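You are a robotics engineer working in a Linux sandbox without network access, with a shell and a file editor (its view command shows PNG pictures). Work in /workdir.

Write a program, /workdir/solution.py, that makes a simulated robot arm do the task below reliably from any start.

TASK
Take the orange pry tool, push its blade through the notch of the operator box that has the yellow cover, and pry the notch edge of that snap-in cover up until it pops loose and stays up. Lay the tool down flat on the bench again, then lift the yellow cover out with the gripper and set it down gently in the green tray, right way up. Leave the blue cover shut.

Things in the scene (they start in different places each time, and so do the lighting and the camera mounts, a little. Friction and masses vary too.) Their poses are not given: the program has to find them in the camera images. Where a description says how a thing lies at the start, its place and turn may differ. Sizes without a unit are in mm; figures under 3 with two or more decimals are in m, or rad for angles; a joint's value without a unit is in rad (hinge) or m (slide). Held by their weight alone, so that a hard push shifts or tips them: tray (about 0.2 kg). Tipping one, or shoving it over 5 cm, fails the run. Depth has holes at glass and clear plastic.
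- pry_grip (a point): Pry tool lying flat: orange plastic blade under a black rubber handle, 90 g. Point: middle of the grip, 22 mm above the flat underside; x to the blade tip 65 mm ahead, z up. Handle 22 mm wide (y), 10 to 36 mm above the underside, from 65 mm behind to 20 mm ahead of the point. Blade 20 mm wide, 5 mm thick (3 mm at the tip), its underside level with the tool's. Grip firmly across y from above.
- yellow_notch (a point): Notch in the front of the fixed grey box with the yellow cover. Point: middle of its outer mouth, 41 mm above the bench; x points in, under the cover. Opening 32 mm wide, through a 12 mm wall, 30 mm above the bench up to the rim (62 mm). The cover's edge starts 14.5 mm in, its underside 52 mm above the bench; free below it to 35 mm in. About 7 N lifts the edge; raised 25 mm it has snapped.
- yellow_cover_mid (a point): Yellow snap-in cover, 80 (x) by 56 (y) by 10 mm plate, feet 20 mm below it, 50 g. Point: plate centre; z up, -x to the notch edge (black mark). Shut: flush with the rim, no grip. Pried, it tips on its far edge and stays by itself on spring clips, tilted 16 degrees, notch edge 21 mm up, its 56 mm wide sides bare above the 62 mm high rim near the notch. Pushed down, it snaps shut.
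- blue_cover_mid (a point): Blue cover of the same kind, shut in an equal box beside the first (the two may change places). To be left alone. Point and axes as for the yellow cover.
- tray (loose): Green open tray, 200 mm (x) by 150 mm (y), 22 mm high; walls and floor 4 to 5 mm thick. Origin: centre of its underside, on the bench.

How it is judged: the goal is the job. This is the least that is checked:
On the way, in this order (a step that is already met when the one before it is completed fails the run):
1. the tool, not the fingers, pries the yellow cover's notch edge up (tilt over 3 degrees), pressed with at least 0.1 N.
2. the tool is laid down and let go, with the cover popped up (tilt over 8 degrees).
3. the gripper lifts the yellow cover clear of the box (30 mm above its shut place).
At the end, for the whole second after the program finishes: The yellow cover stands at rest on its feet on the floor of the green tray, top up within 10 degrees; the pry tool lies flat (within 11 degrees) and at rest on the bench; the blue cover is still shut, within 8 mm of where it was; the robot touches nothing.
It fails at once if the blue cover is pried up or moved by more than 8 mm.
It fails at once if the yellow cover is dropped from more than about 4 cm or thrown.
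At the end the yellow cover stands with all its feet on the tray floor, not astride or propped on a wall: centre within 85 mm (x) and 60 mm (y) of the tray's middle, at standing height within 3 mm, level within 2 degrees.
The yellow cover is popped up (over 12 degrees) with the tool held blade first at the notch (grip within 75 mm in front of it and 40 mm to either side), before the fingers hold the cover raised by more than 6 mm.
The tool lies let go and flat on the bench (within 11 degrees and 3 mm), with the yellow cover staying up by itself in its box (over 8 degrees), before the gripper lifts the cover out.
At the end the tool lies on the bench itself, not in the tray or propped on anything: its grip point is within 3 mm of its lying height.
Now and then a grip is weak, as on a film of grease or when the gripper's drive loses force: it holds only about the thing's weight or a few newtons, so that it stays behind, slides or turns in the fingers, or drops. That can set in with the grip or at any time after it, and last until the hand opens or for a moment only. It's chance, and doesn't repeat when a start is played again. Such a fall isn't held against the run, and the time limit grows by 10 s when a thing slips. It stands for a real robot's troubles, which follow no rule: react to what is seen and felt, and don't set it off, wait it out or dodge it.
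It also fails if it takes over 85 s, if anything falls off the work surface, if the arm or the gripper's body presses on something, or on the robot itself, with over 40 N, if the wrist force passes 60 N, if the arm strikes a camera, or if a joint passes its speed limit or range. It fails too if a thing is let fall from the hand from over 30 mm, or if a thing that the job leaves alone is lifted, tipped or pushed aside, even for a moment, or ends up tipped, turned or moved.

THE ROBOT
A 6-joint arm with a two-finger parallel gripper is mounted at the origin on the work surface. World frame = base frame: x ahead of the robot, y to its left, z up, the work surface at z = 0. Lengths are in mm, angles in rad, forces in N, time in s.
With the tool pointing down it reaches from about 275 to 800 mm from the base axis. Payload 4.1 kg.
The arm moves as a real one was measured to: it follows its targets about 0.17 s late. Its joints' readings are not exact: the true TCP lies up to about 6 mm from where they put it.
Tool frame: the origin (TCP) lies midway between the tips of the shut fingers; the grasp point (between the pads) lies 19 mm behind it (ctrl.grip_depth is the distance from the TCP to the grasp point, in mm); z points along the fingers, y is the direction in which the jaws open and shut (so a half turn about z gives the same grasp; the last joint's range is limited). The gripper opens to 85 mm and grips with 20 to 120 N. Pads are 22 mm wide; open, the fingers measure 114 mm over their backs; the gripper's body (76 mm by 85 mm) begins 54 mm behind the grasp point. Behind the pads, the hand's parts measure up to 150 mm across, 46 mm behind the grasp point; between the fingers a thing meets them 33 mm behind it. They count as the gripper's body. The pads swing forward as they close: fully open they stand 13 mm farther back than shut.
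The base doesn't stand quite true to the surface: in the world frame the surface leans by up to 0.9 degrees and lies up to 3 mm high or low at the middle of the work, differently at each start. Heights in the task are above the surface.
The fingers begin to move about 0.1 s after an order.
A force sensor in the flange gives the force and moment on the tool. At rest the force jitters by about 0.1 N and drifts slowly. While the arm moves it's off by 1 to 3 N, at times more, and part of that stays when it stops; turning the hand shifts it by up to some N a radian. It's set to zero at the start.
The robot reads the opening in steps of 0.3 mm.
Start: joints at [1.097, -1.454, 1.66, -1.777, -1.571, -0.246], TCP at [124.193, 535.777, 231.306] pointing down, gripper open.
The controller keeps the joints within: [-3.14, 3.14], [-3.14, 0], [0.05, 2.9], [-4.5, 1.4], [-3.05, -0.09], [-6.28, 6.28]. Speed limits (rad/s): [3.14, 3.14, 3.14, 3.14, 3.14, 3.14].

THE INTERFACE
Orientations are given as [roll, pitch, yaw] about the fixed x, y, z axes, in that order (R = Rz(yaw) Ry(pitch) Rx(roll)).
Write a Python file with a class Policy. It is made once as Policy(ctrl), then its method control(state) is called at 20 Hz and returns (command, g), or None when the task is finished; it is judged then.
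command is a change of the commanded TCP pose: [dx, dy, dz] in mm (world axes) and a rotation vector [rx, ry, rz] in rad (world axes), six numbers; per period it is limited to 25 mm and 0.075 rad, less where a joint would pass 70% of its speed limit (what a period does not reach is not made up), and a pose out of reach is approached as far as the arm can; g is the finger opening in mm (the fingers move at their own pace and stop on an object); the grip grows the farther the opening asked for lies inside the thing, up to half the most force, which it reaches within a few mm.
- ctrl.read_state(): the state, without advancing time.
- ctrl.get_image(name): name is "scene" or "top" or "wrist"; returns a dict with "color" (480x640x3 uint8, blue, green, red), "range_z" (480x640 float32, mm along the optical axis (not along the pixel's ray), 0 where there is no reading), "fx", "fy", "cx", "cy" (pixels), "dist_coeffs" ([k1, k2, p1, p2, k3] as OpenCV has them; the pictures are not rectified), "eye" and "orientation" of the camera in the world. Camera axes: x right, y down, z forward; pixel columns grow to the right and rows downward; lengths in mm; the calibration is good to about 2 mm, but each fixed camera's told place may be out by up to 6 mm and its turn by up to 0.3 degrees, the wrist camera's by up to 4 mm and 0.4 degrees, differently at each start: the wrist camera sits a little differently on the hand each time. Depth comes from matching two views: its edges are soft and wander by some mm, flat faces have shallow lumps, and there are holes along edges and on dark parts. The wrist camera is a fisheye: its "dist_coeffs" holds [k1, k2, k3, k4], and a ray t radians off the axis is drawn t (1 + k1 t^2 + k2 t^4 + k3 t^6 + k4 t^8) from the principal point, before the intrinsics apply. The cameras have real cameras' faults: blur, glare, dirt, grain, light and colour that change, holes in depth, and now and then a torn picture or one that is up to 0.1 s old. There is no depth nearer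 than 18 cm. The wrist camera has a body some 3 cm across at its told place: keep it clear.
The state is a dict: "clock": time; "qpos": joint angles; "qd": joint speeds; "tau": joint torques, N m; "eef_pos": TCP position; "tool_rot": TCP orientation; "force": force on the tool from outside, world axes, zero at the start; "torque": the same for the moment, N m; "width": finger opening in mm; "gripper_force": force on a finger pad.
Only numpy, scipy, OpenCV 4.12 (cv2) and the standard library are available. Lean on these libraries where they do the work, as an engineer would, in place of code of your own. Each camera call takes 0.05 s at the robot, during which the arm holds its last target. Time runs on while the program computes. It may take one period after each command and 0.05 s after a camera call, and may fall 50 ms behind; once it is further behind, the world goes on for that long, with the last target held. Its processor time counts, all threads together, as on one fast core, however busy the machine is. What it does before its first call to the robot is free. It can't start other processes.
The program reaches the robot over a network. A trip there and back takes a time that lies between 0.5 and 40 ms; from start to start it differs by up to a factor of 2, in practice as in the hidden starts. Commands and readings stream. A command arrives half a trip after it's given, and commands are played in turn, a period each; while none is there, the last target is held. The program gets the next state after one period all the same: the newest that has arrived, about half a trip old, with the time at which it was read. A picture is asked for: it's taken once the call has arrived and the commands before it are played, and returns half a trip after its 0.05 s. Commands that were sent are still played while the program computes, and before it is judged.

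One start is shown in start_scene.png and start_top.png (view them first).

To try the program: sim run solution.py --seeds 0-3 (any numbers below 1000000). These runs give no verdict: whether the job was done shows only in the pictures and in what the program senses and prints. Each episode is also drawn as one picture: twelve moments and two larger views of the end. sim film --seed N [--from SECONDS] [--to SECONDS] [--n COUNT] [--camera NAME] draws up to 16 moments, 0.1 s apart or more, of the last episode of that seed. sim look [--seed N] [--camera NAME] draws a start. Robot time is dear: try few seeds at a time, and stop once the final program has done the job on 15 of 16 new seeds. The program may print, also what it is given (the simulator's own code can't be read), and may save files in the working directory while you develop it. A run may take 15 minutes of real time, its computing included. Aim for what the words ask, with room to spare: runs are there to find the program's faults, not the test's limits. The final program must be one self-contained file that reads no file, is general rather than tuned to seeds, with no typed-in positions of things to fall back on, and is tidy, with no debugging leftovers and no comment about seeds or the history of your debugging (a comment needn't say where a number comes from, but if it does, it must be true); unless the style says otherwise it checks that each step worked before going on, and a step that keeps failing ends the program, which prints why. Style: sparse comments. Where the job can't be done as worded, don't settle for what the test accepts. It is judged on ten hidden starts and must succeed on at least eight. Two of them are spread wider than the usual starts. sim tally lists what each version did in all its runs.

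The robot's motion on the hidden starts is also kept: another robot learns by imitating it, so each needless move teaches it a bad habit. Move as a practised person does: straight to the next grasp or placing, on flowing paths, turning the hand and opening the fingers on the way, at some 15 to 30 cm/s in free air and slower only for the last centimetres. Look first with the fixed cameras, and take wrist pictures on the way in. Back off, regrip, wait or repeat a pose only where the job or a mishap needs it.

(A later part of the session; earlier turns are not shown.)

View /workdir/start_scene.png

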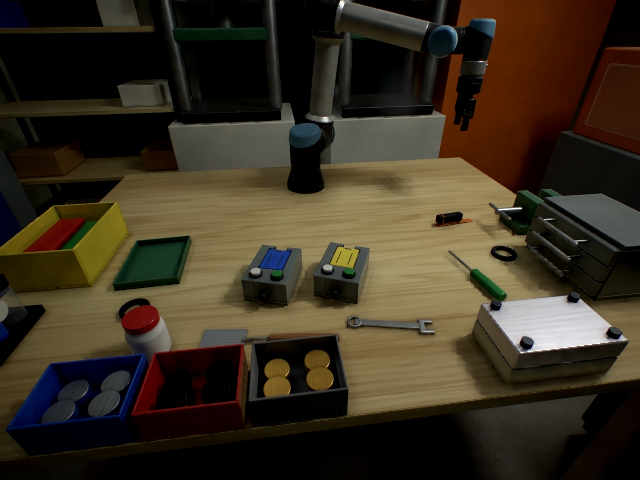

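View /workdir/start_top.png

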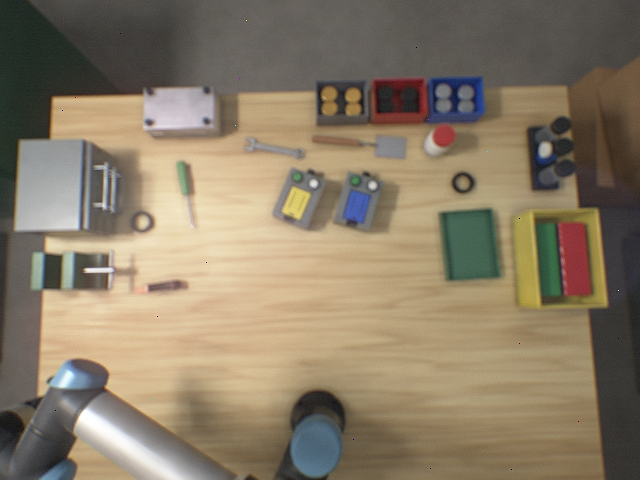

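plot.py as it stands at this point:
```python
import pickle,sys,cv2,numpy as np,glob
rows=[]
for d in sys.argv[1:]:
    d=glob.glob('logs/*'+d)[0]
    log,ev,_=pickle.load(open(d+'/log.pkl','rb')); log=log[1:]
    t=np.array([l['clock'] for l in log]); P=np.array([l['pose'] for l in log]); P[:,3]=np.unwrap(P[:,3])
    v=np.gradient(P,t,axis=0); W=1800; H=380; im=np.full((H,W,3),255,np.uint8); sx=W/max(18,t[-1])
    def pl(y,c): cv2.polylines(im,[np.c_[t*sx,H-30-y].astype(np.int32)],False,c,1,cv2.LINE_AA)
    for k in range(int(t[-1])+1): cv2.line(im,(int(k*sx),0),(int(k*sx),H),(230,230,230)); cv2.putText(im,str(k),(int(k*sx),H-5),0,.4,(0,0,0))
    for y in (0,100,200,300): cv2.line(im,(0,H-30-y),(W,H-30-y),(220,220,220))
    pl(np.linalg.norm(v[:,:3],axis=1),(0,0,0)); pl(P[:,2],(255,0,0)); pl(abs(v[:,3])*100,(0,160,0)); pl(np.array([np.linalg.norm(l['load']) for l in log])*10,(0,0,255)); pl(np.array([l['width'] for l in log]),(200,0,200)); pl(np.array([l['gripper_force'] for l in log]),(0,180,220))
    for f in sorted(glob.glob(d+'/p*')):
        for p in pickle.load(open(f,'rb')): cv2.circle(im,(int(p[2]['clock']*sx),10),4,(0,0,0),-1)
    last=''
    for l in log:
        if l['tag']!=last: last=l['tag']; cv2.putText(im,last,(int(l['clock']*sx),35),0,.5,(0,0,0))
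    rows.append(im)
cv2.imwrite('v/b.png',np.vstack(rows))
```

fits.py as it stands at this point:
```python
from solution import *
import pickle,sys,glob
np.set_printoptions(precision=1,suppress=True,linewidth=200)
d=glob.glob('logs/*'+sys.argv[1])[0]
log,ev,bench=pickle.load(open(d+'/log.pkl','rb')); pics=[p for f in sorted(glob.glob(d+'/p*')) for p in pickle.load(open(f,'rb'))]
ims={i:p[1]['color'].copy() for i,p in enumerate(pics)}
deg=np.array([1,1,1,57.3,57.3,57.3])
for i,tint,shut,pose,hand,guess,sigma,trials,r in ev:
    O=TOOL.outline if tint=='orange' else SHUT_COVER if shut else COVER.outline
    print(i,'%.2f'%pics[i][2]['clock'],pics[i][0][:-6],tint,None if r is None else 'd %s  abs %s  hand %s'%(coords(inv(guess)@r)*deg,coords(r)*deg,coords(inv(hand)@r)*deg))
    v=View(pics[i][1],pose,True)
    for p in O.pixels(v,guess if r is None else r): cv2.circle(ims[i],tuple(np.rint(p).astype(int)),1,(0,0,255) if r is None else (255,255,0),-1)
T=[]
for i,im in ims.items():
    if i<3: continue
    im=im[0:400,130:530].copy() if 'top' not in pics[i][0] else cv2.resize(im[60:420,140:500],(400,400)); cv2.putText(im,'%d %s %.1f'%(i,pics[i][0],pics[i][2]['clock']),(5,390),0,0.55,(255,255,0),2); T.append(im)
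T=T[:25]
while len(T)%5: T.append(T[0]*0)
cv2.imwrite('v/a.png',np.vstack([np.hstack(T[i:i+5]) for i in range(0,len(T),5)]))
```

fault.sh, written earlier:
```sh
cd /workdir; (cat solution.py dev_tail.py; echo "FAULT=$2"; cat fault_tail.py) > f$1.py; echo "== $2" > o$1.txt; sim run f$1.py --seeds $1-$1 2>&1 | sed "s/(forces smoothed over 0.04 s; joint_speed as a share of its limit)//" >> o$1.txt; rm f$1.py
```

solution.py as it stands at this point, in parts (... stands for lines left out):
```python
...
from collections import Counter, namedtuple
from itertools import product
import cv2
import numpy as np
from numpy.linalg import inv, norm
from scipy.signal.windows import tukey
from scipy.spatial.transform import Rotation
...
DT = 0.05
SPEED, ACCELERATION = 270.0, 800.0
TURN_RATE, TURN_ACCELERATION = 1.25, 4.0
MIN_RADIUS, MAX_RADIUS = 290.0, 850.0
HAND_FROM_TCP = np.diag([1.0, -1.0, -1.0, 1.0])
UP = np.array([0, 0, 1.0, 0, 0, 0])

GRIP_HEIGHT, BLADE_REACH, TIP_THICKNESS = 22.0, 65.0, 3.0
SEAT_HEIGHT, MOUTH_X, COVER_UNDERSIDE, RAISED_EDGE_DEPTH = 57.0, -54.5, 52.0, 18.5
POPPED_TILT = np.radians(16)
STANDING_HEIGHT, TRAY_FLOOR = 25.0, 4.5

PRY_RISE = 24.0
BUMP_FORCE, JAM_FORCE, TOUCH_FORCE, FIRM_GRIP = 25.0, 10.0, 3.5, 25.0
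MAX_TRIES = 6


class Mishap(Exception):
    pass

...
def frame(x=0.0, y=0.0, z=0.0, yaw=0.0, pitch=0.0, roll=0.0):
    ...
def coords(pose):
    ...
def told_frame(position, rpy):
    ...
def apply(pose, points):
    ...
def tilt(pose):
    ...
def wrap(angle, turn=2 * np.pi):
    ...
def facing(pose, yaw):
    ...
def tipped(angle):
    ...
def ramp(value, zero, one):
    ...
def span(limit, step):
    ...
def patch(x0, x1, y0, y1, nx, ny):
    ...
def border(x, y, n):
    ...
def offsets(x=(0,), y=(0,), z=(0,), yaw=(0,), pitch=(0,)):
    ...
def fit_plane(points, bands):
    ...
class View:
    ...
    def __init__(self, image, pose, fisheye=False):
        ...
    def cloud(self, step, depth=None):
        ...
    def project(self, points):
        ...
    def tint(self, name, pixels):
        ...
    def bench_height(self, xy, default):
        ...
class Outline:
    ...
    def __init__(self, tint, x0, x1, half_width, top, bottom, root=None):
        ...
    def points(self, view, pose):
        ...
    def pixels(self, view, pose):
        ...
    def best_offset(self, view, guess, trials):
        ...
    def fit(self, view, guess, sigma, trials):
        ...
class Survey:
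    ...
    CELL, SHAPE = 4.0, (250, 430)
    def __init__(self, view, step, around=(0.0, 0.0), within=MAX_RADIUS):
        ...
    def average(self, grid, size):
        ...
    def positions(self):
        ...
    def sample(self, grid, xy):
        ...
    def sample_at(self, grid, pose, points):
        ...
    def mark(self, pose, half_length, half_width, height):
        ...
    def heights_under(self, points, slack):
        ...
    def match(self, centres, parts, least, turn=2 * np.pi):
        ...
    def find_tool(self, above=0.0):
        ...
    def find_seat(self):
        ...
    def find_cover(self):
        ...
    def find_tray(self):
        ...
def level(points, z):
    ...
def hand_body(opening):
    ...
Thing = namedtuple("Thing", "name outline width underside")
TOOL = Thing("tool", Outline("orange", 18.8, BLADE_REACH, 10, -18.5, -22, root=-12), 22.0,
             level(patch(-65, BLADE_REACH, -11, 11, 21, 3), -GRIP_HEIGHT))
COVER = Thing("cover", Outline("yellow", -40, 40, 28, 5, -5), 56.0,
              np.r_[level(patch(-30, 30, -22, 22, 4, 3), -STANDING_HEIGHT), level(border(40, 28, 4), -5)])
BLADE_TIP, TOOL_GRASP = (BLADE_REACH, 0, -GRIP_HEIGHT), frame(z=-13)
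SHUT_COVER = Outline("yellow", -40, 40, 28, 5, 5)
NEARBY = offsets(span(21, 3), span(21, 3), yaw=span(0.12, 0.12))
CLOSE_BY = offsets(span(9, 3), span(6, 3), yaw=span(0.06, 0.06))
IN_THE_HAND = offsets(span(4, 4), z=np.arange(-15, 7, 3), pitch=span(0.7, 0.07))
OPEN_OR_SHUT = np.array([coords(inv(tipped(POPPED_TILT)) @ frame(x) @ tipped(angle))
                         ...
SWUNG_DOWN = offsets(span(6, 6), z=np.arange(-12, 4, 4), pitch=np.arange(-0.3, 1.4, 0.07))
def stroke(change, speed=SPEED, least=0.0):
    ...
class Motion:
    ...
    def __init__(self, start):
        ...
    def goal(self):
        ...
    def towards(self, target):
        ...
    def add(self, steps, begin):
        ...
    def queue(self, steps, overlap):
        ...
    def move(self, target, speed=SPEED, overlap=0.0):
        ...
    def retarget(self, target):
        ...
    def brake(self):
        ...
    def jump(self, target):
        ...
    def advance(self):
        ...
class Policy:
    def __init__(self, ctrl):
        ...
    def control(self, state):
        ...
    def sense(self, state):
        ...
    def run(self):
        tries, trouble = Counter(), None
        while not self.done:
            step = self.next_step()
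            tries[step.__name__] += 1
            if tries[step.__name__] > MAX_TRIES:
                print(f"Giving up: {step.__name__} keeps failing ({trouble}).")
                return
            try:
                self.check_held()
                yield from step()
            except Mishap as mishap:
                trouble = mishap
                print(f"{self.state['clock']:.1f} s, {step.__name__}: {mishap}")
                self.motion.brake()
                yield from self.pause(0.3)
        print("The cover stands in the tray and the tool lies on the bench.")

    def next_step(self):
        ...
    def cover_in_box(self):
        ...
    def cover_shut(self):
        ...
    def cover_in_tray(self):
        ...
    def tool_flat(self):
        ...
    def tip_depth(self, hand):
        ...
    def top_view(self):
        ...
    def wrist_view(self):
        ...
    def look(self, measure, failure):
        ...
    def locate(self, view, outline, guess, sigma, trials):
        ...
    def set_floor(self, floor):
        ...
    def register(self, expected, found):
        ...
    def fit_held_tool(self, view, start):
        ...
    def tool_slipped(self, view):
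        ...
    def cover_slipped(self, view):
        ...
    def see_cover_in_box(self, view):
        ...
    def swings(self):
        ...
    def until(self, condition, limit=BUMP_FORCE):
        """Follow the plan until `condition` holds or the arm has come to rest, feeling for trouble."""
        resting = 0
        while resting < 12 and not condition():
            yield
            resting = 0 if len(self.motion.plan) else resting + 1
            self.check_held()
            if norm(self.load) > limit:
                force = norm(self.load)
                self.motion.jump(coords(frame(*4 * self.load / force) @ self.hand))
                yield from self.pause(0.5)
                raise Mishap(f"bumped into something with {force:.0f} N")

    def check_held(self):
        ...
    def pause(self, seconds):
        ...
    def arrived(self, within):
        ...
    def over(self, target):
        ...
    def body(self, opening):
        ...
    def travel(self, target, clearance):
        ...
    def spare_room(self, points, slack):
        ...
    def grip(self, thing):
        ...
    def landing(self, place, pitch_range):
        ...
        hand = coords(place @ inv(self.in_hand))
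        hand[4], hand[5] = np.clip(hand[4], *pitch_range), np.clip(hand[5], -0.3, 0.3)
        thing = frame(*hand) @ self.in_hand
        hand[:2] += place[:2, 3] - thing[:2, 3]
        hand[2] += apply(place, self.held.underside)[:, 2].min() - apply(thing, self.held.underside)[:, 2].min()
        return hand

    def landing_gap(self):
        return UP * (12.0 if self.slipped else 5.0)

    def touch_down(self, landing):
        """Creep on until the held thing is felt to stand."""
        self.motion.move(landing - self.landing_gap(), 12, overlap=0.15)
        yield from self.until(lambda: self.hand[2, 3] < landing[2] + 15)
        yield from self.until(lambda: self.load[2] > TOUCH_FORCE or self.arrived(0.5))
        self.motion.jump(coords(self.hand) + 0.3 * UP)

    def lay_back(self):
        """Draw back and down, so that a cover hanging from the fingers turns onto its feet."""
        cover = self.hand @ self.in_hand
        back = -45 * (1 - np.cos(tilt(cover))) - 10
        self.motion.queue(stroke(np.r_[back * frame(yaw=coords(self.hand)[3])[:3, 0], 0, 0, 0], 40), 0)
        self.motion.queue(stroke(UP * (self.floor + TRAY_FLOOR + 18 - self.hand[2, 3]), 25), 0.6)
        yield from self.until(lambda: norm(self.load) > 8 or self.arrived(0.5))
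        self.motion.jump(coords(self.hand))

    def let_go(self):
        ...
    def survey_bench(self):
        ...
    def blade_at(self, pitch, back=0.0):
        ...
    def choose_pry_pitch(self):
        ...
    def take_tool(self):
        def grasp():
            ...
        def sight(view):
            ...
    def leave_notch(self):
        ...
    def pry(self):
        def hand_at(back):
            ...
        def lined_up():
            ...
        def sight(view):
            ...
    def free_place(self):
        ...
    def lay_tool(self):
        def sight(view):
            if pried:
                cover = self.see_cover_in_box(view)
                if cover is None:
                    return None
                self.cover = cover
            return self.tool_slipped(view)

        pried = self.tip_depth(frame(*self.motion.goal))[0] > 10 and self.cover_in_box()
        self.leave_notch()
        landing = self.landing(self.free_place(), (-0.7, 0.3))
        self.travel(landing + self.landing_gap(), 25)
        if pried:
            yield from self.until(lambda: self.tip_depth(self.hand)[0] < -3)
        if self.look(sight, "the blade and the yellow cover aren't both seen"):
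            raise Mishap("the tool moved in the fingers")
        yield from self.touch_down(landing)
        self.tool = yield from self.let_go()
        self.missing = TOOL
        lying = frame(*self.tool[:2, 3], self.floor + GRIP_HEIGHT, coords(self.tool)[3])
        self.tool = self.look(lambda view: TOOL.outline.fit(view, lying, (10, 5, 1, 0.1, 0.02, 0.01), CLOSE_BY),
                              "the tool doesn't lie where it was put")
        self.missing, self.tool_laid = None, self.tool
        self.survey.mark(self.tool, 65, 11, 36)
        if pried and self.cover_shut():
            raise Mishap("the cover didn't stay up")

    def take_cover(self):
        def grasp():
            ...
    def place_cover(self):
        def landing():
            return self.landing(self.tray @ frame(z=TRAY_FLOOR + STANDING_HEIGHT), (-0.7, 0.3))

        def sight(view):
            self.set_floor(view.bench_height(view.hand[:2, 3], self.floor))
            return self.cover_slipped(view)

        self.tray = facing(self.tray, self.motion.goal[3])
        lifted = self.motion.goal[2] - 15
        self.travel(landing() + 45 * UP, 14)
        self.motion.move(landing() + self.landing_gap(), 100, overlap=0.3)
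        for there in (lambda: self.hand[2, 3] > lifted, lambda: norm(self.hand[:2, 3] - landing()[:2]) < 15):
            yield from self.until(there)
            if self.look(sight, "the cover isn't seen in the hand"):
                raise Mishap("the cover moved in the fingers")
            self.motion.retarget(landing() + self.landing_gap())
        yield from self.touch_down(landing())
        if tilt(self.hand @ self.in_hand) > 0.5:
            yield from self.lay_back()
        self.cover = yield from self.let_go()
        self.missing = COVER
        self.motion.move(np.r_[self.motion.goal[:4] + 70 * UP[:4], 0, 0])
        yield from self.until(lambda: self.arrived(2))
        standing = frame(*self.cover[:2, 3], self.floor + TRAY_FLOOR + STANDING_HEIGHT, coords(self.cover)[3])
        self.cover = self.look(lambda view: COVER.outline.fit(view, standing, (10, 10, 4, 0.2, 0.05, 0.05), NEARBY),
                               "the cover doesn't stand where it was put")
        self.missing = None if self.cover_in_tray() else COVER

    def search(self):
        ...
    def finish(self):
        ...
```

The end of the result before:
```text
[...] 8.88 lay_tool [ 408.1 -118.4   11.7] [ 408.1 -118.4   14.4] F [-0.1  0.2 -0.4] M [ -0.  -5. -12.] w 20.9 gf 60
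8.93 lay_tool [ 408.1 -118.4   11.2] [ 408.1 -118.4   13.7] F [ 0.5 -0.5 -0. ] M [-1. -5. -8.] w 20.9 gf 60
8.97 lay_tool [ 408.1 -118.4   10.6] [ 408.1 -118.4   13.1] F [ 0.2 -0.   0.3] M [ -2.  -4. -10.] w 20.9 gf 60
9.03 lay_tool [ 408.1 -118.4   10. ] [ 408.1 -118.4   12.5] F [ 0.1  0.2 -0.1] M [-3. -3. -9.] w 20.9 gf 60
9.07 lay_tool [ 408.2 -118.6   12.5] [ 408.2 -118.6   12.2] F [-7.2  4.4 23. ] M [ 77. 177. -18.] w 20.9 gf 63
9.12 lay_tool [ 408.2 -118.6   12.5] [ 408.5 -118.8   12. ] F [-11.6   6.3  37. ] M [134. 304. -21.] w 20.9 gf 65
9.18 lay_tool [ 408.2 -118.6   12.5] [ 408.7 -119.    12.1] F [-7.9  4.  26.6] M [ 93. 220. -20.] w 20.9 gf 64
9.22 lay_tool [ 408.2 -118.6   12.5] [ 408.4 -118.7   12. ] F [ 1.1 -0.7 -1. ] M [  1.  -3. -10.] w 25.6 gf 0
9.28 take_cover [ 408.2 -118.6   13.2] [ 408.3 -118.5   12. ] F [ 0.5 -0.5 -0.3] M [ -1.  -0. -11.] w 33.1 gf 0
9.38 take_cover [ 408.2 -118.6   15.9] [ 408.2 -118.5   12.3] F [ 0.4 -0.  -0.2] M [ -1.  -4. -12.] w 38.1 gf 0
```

```bash
cd /workdir; cat > t8.py <<'E'
from solution import *
import pickle,glob
for d in sorted(glob.glob('logs/r*')):
    log,ev,_=pickle.load(open(d+'/log.pkl','rb')); pics=[p for f in sorted(glob.glob(d+'/p*')) for p in pickle.load(open(f,'rb'))]
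    o=[]
    for tag in('lay_tool','place_cover'):
        L=[l for l in log if l['tag']==tag]; k=[i for i,l in enumerate(L) if l['g'] in (38,72)][0]
        dz=np.diff([l['cmd'][2] for l in L[:k]]); j=[i for i in range(len(dz)) if dz[i]<-0.7][-1]
        # command height where the creep begins is about landing+gap
        o.append((round(L[k]['pose'][2]-(L[j+1]['cmd'][2]-5+.6),1),round((L[k-2]['pose'][2]-L[k-1]['pose'][2])/.05)))
    fl=[round(View(pics[e[0]][1],e[3],True).bench_height(e[4][:2,3],np.nan),1) for e in ev if e[1]=='yellow']
    print(d[-6:],o,np.array(fl))
E
python3 t8.py; python3 plot.py 28477 21658; python3 fits.py 28477
```

View /workdir/v/b.png

```text
_21656 [(np.float64(0.6), 13), (np.float64(0.8), 11)] [7.7 8.  9.1 9.1 7.4 8.2]
_21658 [(np.float64(-5.9), 12), (np.float64(0.8), 12)] [6.  6.2 6.5 6.7 7.6 8.8]
_21660 [(np.float64(0.3), 12), (np.float64(-1.5), 12)] [1.2 1.4 2.  2.3 2.4 2.6]
_21661 [(np.float64(0.1), 12), (np.float64(1.8), 13)] [7.4 7.6 8.  8.  6.3 7.2]
_25169 [(np.float64(0.5), 13), (np.float64(0.3), 10)] [10.  10.3 11.4 11.7  9.7 10.5]
_25172 [(np.float64(0.6), 12), (np.float64(1.4), 13)] [3.6 3.7 4.2 4.4 4.6 5.3]
_25175 [(np.float64(0.6), 13), (np.float64(0.8), 11)] [ 9.4  9.5 10.3 10.3  9.4  9.6]
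_25178 [(np.float64(0.2), 12), (np.float64(0.7), 12)] [3.3 3.4 3.8 3.6 2.8 2.9]
_28471 [(np.float64(0.6), 13), (np.float64(-0.9), 9)] [-1.2 -0.9  0.3  0.4 -0.2  0.6]
_28474 [(np.float64(-0.0), 12), (np.float64(0.2), 10)] [3.9 4.  4.9 4.8 1.7 1.6]
_28477 [(np.float64(4.2), 33), (np.float64(0.3), 11)] [3.6 3.9 5.1 5.1 3.2 3.9]
_28480 [(np.float64(0.7), 12), (np.float64(0.3), 9)] [7.6 8.1 9.  9.  6.6 7.2]
4 2.34 take_tool orange d [ 9.8 -5.8  0.   0.2 -0.  -0. ]  abs [389.3 316.1  26.3  34.6  -0.   -0. ]  hand [  9.9  -7.2 -57.5  -0.   -0.   -0. ]
5 3.55 take_tool orange d [-0.2  0.5  0.1  0.2 -0.  -0. ]  abs [388.8 316.4  26.4  34.8  -0.1  -0. ]  hand [-0.4  0.5 12.8  0.2 -0.  -0. ]
5 3.55 take_tool orange d [ 0.2  0.2  2.2  0.1 -1.2  0. ]  abs [388.9 316.7  28.6  34.9  -1.2  -0. ]  hand [-0.2  0.7 15.   0.3 -1.2  0. ]
6 4.81 pry orange d [ 0.3  0.1  2.2 -0.  -1.  -0. ]  abs [398.  146.9  67.9   5.1  -1.   -0. ]  hand [-0.1  0.1 15.   0.2 -1.  -0. ]
6 4.81 pry yellow d [-0.5 -1.4  0.1 -2.8 -0.2  0. ]  abs [548.4 156.9  61.1   2.1  -0.2   0. ]  hand [150.6  -2.9   8.2  -2.8  -0.2   0. ]
7 7.08 lay_tool yellow d [-1.3  0.5  0.2  0.1 -0.7 -0.2]  abs [549.9 157.4  71.4   2.2  15.   -0.1]  hand [129.4   1.  -12.3   0.3  15.3  -0.1]
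7 7.08 lay_tool orange d [ 0.2  0.2  0.8  0.1  1.6 -0. ]  abs [420.3 152.2  96.8   2.2   1.4   0. ]  hand [-0.2  0.2 13.6  0.3  1.6 -0. ]
8 7.99 lay_tool orange d [ 0.2 -0.   0.4  0.1 -0.2 -0. ]  abs [397.2 151.2  26.4   2.2  -0.2  -0. ]  hand [-0.1 -0.  10.   0.3 -0.2 -0. ]
9 9.35 take_cover yellow d [-1.1  0.7 -0.6 -0.1 -1.5 -0.1]  abs [549.9 157.6  70.4   2.   14.2  -0.1]  hand [ 19.5   0.7 -11.7  -0.1  14.2  -0.1]
10 10.51 place_cover yellow d [-0.5  0.3  2.5  0.4  0.1  0.4]  abs [547.8 146.3 110.7   2.3  13.9   0.4]  hand [19.4  0.3  5.2  0.4 14.3  0.4]
11 12.18 place_cover yellow d [0.1 0.  0.3 0.2 0.9 0.5]  abs [ 465.5 -248.1   72.8   -2.7    1.4    0.6]  hand [19.6  0.4  5.4  0.7 15.2  1. ]
12 13.94 place_cover yellow d [ 0.2 -0.2 -0.1 -0.4 -0.4 -0. ]  abs [ 462.4 -261.8   32.6   -3.5   -0.4   -0. ]  hand [ 16.9   0.5 -58.2  -0.   -0.   -0. ]
```

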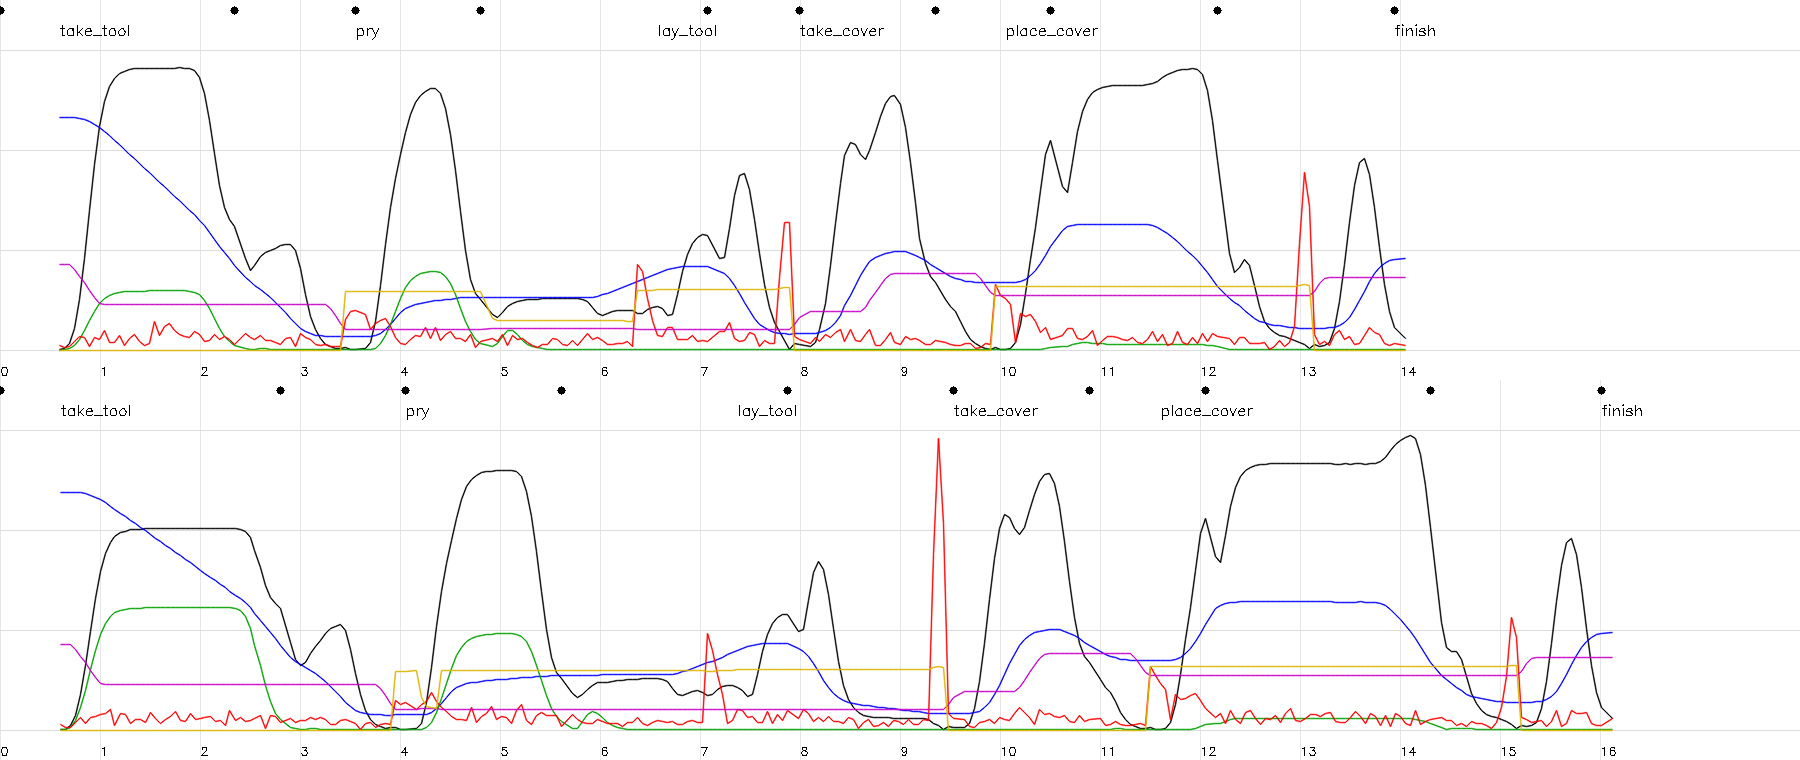

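```bash
cd /workdir; python3 - <<'E'
s=open('solution.py').read()
def rep(a,b):
    global s
    assert s.count(a)==1,(a,s.count(a)); s=s.replace(a,b)
def block(a,b,new):
    global s
    i=s.index(a); j=s.index(b,i); s=s[:i]+new+s[j:]
block("    def landing_gap","    def lay_back",'''    def landing_gap(self):
        return UP * (10.0 if self.slipped else 4.5)

    def touch_down(self, landing, beyond):
        """Creep on until the held thing is felt to stand, or at most `beyond` its expected landing."""
        self.motion.move(landing - UP * (10.0 if self.slipped else beyond), 9, overlap=0.15)
        yield from self.until(lambda: self.hand[2, 3] < landing[2] + 15)
        yield from self.until(lambda: self.load[2] > TOUCH_FORCE or self.arrived(0.7))
        if self.load[2] > TOUCH_FORCE:
            self.motion.jump(coords(self.hand) + 0.8 * UP)

''')
rep("self.touch_down(landing)","self.touch_down(landing, beyond=-0.4)")
rep("self.touch_down(landing())","self.touch_down(landing(), beyond=4.0)")
rep('''            self.check_held()
            if norm''','''            self.check_held()
            if self.held and self.state["gripper_force"] < FIRM_GRIP:
                self.slipped = True
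            if norm''')
rep("FIRM_GRIP = 25.0, 10.0, 3.5, 25.0","FIRM_GRIP = 25.0, 10.0, 3.5, 40.0")
rep("            return self.tool_slipped(view)\n\n        pried","            return self.tool_slipped(view)\n\n        pried")
open('solution.py','w').write(s)
E
rm -r logs/r*; bash fault.sh 16 "('pry',0.0,0,1.0)" & bash fault.sh 17 "('pry',2.6,12,99)" & bash fault.sh 18 "('place_cover',0.0,0,1.0)" & bash fault.sh 19 "('place_cover',0.1,0.6,99)" & wait; cat o16.txt o17.txt o18.txt o19.txt
```

```text
== ('pry',0.0,0,1.0)
seed 16: ran (19.48 s, 0.17 s of it while the program computed)
  peaks : {'wrist_N': 6.11, 'joint_speed': 0.42}
  printed:
    0.0 survey_bench; 0.5 take_tool; 3.4 pry; FAULT on at 3.4 [420.2 362.4  15.9   2.4   0.   -0. ]
    4.6 s, pry: the tool slipped out of the fingers
    4.9 search; 6.0 take_tool; 7.4 s, take_tool: the tool isn't where it was expected
    7.9 search; 9.0 take_tool; 9.7 s, take_tool: the tool isn't where it was expected
    10.2 search; 11.2 take_tool; 12.0 s, take_tool: the tool isn't where it was expected
    12.5 search; 13.6 take_tool; 14.3 s, take_tool: the tool isn't where it was expected
    14.8 search; 15.8 take_tool; 16.6 s, take_tool: the tool isn't where it was expected
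    17.1 search; 18.1 take_tool; Giving up: take_tool keeps failing (the tool isn't where it was expected).
    tool0 [420. 362.] log /workdir/logs/r1799216560_5739 mount y -1.0
seed 16 drawn, picture: /workdir/pics/film_99_16.png
1 run
== ('pry',2.6,12,99)
seed 17: ran (22.93 s, 0.39 s of it while the program computed)
  peaks : {'wrist_N': 25.02, 'joint_speed': 0.58}
  printed:
    0.0 survey_bench; 0.7 take_tool; 3.7 pry; FAULT on at 6.3 [372.  -96.7  52.1  -0.4   0.   -0. ]
    8.0 lay_tool; 8.5 s, lay_tool: the tool moved in the fingers
    8.9 lay_tool; 11.2 take_tool; 12.1 pry; 14.6 lay_tool; 16.2 take_cover; 18.3 place_cover; 21.5 finish; The cover stands in the tray and the tool lies on the bench.
    tool0 [413. 308.] log /workdir/logs/r1799216560_5730 mount y -0.9
seed 17 drawn, picture: /workdir/pics/film_97_17.png
1 run
== ('place_cover',0.0,0,1.0)
seed 18: ran (22.37 s, 0.33 s of it while the program computed)
  peaks : {'wrist_N': 9.96, 'joint_speed': 0.58}
  printed:
    0.0 survey_bench; 0.6 take_tool; 3.8 pry; 8.6 lay_tool; 10.3 take_cover; 12.3 place_cover; FAULT on at 12.3 [ 5.860e+02  1.507e+02  7.000e+01  1.000e-01 -0.000e+00 -0.000e+00]
    12.8 s, place_cover: the cover isn't seen in the hand
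    13.3 place_cover; 13.3 s, place_cover: the cover isn't seen in the hand
    13.8 place_cover; 13.8 s, place_cover: the cover slipped out of the fingers
    14.1 search; 14.8 take_cover; 16.5 place_cover; 20.9 finish; The cover stands in the tray and the tool lies on the bench.
    tool0 [383. 255.] log /workdir/logs/r1799216560_5731 mount y 0.2
seed 18 drawn, picture: /workdir/pics/film_96_18.png
1 run
== ('place_cover',0.1,0.6,99)
seed 19: stopped at 16.47 s: the force at the wrist passed 60 N (16.47 s, 0.15 s of it while the program computed)
  peaks : {'wrist_N': 60.24, 'joint_speed': 0.54}
  printed:
    0.0 survey_bench; 0.4 take_tool; 3.5 pry; 8.7 lay_tool; 10.3 take_cover; 12.4 place_cover; FAULT on at 12.5 [482.9 190.5  68.6  -0.   -0.   -0. ]
    13.8 s, place_cover: the cover slipped out of the fingers
    14.1 search; 14.8 take_cover; 
seed 19 drawn, picture: /workdir/pics/film_98_19.png
1 run
```

```bash
cd /workdir; sim film --seed 19 --from 12.6 --to 16.47 --n 16 --camera wrist; python3 fits.py _5730 | sed -n 4,12p;  python3 fits.py _5731 | tail -12; python3 fits.py _5739
```

View /workdir/v/a.png

View /workdir/pics/part_4_19.png

```text
picture: /workdir/pics/part_4_19.png
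6 6.23 pry orange d [ 0.2 -0.1  0.3  0.2 -0.5 -0. ]  abs [367.7 -94.   65.2 -22.7  -0.5  -0. ]  hand [ 0.2 -0.1 13.1  0.4 -0.6  0. ]
6 6.23 pry yellow d [ 3.6 -4.   0.1 -2.7 -0.2  0. ]  abs [ 508.5 -160.1   61.2  -25.9   -0.2    0. ]  hand [155.6  -5.7   9.3  -2.9  -0.2   0.1]
7 8.50 lay_tool yellow d [ -0.5   0.5  -8.1   0.3 -16.5  -0.1]  abs [ 508.8 -159.6   63.2  -25.7   -0.6    0.1]  hand [128.2   1.1 -20.5   0.5  -0.5   0.1]
7 8.50 lay_tool orange d [-0.   0.1 -0.9 -0.5 18.4  0. ]  abs [ 393.2 -103.9   95.3  -26.5   18.2    0.1]  hand [-0.1  0.1 11.9 -0.3 18.4  0.1]
8 8.87 lay_tool orange d [-0.4  0.2  1.2  0.1 -0.9  0. ]  abs [372.8 -93.9  76.8 -26.5  18.2   0.1]  hand [-0.3  0.1 11.  -0.3 18.2  0.1]
9 11.18 lay_tool orange d [-0.4  0.  -0.4  0.2  1.   0. ]  abs [371.7 -93.6  25.7 -26.3   1.    0. ]  hand [-0.1 -0.  11.8 -0.1 20.2  0.2]
10 12.08 take_tool orange d [-0.  -0.1  0.1  0.1 -0.  -0. ]  abs [371.6 -93.7  25.8 -26.2   1.    0. ]  hand [-0.5 -0.1 12.8  0.1  0.2  0. ]
10 12.08 take_tool orange d [ 0.1  0.2  1.7  0.  -0.9  0. ]  abs [371.9 -93.6  27.4 -26.2   0.1   0. ]  hand [-0.3  0.1 14.5  0.1 -0.7  0. ]
11 12.69 pry orange d [ 0.1  0.2  1.7  0.1 -0.9 -0. ]  abs [369.2 -92.1  63.  -25.8  -1.    0. ]  hand [-0.4  0.2 14.5  0.3 -0.7  0. ]
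8 10.28 lay_tool orange d [-0.1 -0.   0.3 -0.1 -0.2 -0. ]  abs [451.2 142.9  28.5   2.8  -0.2  -0. ]  hand [-0.2 -0.  12.7 -0.1 -0.2 -0. ]
9 11.64 take_cover yellow d [-0.1  1.2 -0.2  0.2 -0.7 -0. ]  abs [605.2 151.8  72.8   3.   15.3   0.1]  hand [ 20.5   1.3 -11.5   0.2  15.3   0.1]
10 12.80 place_cover yellow None
11 12.80 place_cover yellow None
12 12.80 place_cover yellow None
13 13.28 place_cover yellow None
14 13.28 place_cover yellow None
15 13.28 place_cover yellow None
17 15.76 take_cover yellow d [ 0.7  0.2 -0.2  0.2 -0.4 -0. ]  abs [604.3 151.7  74.6   3.1  14.9  -0.7]  hand [ 20.9   1.1 -11.1   0.2  14.9  -0.7]
18 16.92 place_cover yellow d [ 0.4  0.2  0.2  0.3 -1.1  0.4]  abs [600.3 140.8 112.    3.6  13.6  -0.2]  hand [19.7  0.3  4.   0.3 13.8 -0.2]
19 19.28 place_cover yellow d [ 0.   0.1  0.7 -0.2 -0.4  0.2]  abs [ 378.8 -400.1   68.     9.6   -0.2    0.2]  hand [19.9  0.4  4.7  0.1 13.4 -0.1]
20 20.95 place_cover yellow d [-0.9  0.1  0.5  0.1  0.3 -0.9]  abs [ 374.6 -407.9   37.    10.     0.3   -0.9]  hand [ 16.8   0.6 -60.9   0.2   0.6  -0.9]
4 2.20 take_tool orange d [-3.1 -4.5  0.  -0.9 -0.  -0. ]  abs [420.  362.3  28.7 135.   -0.   -0. ]  hand [ -4.4  -4.7 -55.1  -0.6  -0.   -0. ]
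5 3.42 take_tool orange d [-0.   0.9  0.1  0.2 -0.  -0. ]  abs [419.4 361.7  28.7 135.2  -0.   -0. ]  hand [ 0.   1.  12.8  0.2 -0.   0. ]
5 3.42 take_tool orange d [ 0.3  0.2  1.8  0.  -0.3  0. ]  abs [419.1 361.8  30.6 135.3  -0.4  -0. ]  hand [ 0.3  1.2 14.6  0.3 -0.4  0. ]
7 7.44 take_tool orange None
8 7.44 take_tool orange None
9 7.44 take_tool orange None
11 9.72 take_tool orange None
12 9.72 take_tool orange None
13 9.72 take_tool orange None
15 12.02 take_tool orange None
16 12.02 take_tool orange None
17 12.02 take_tool orange None
19 14.31 take_tool orange None
20 14.31 take_tool orange None
21 14.31 take_tool orange None
23 16.59 take_tool orange None
24 16.59 take_tool orange None
25 16.59 take_tool orange None
```

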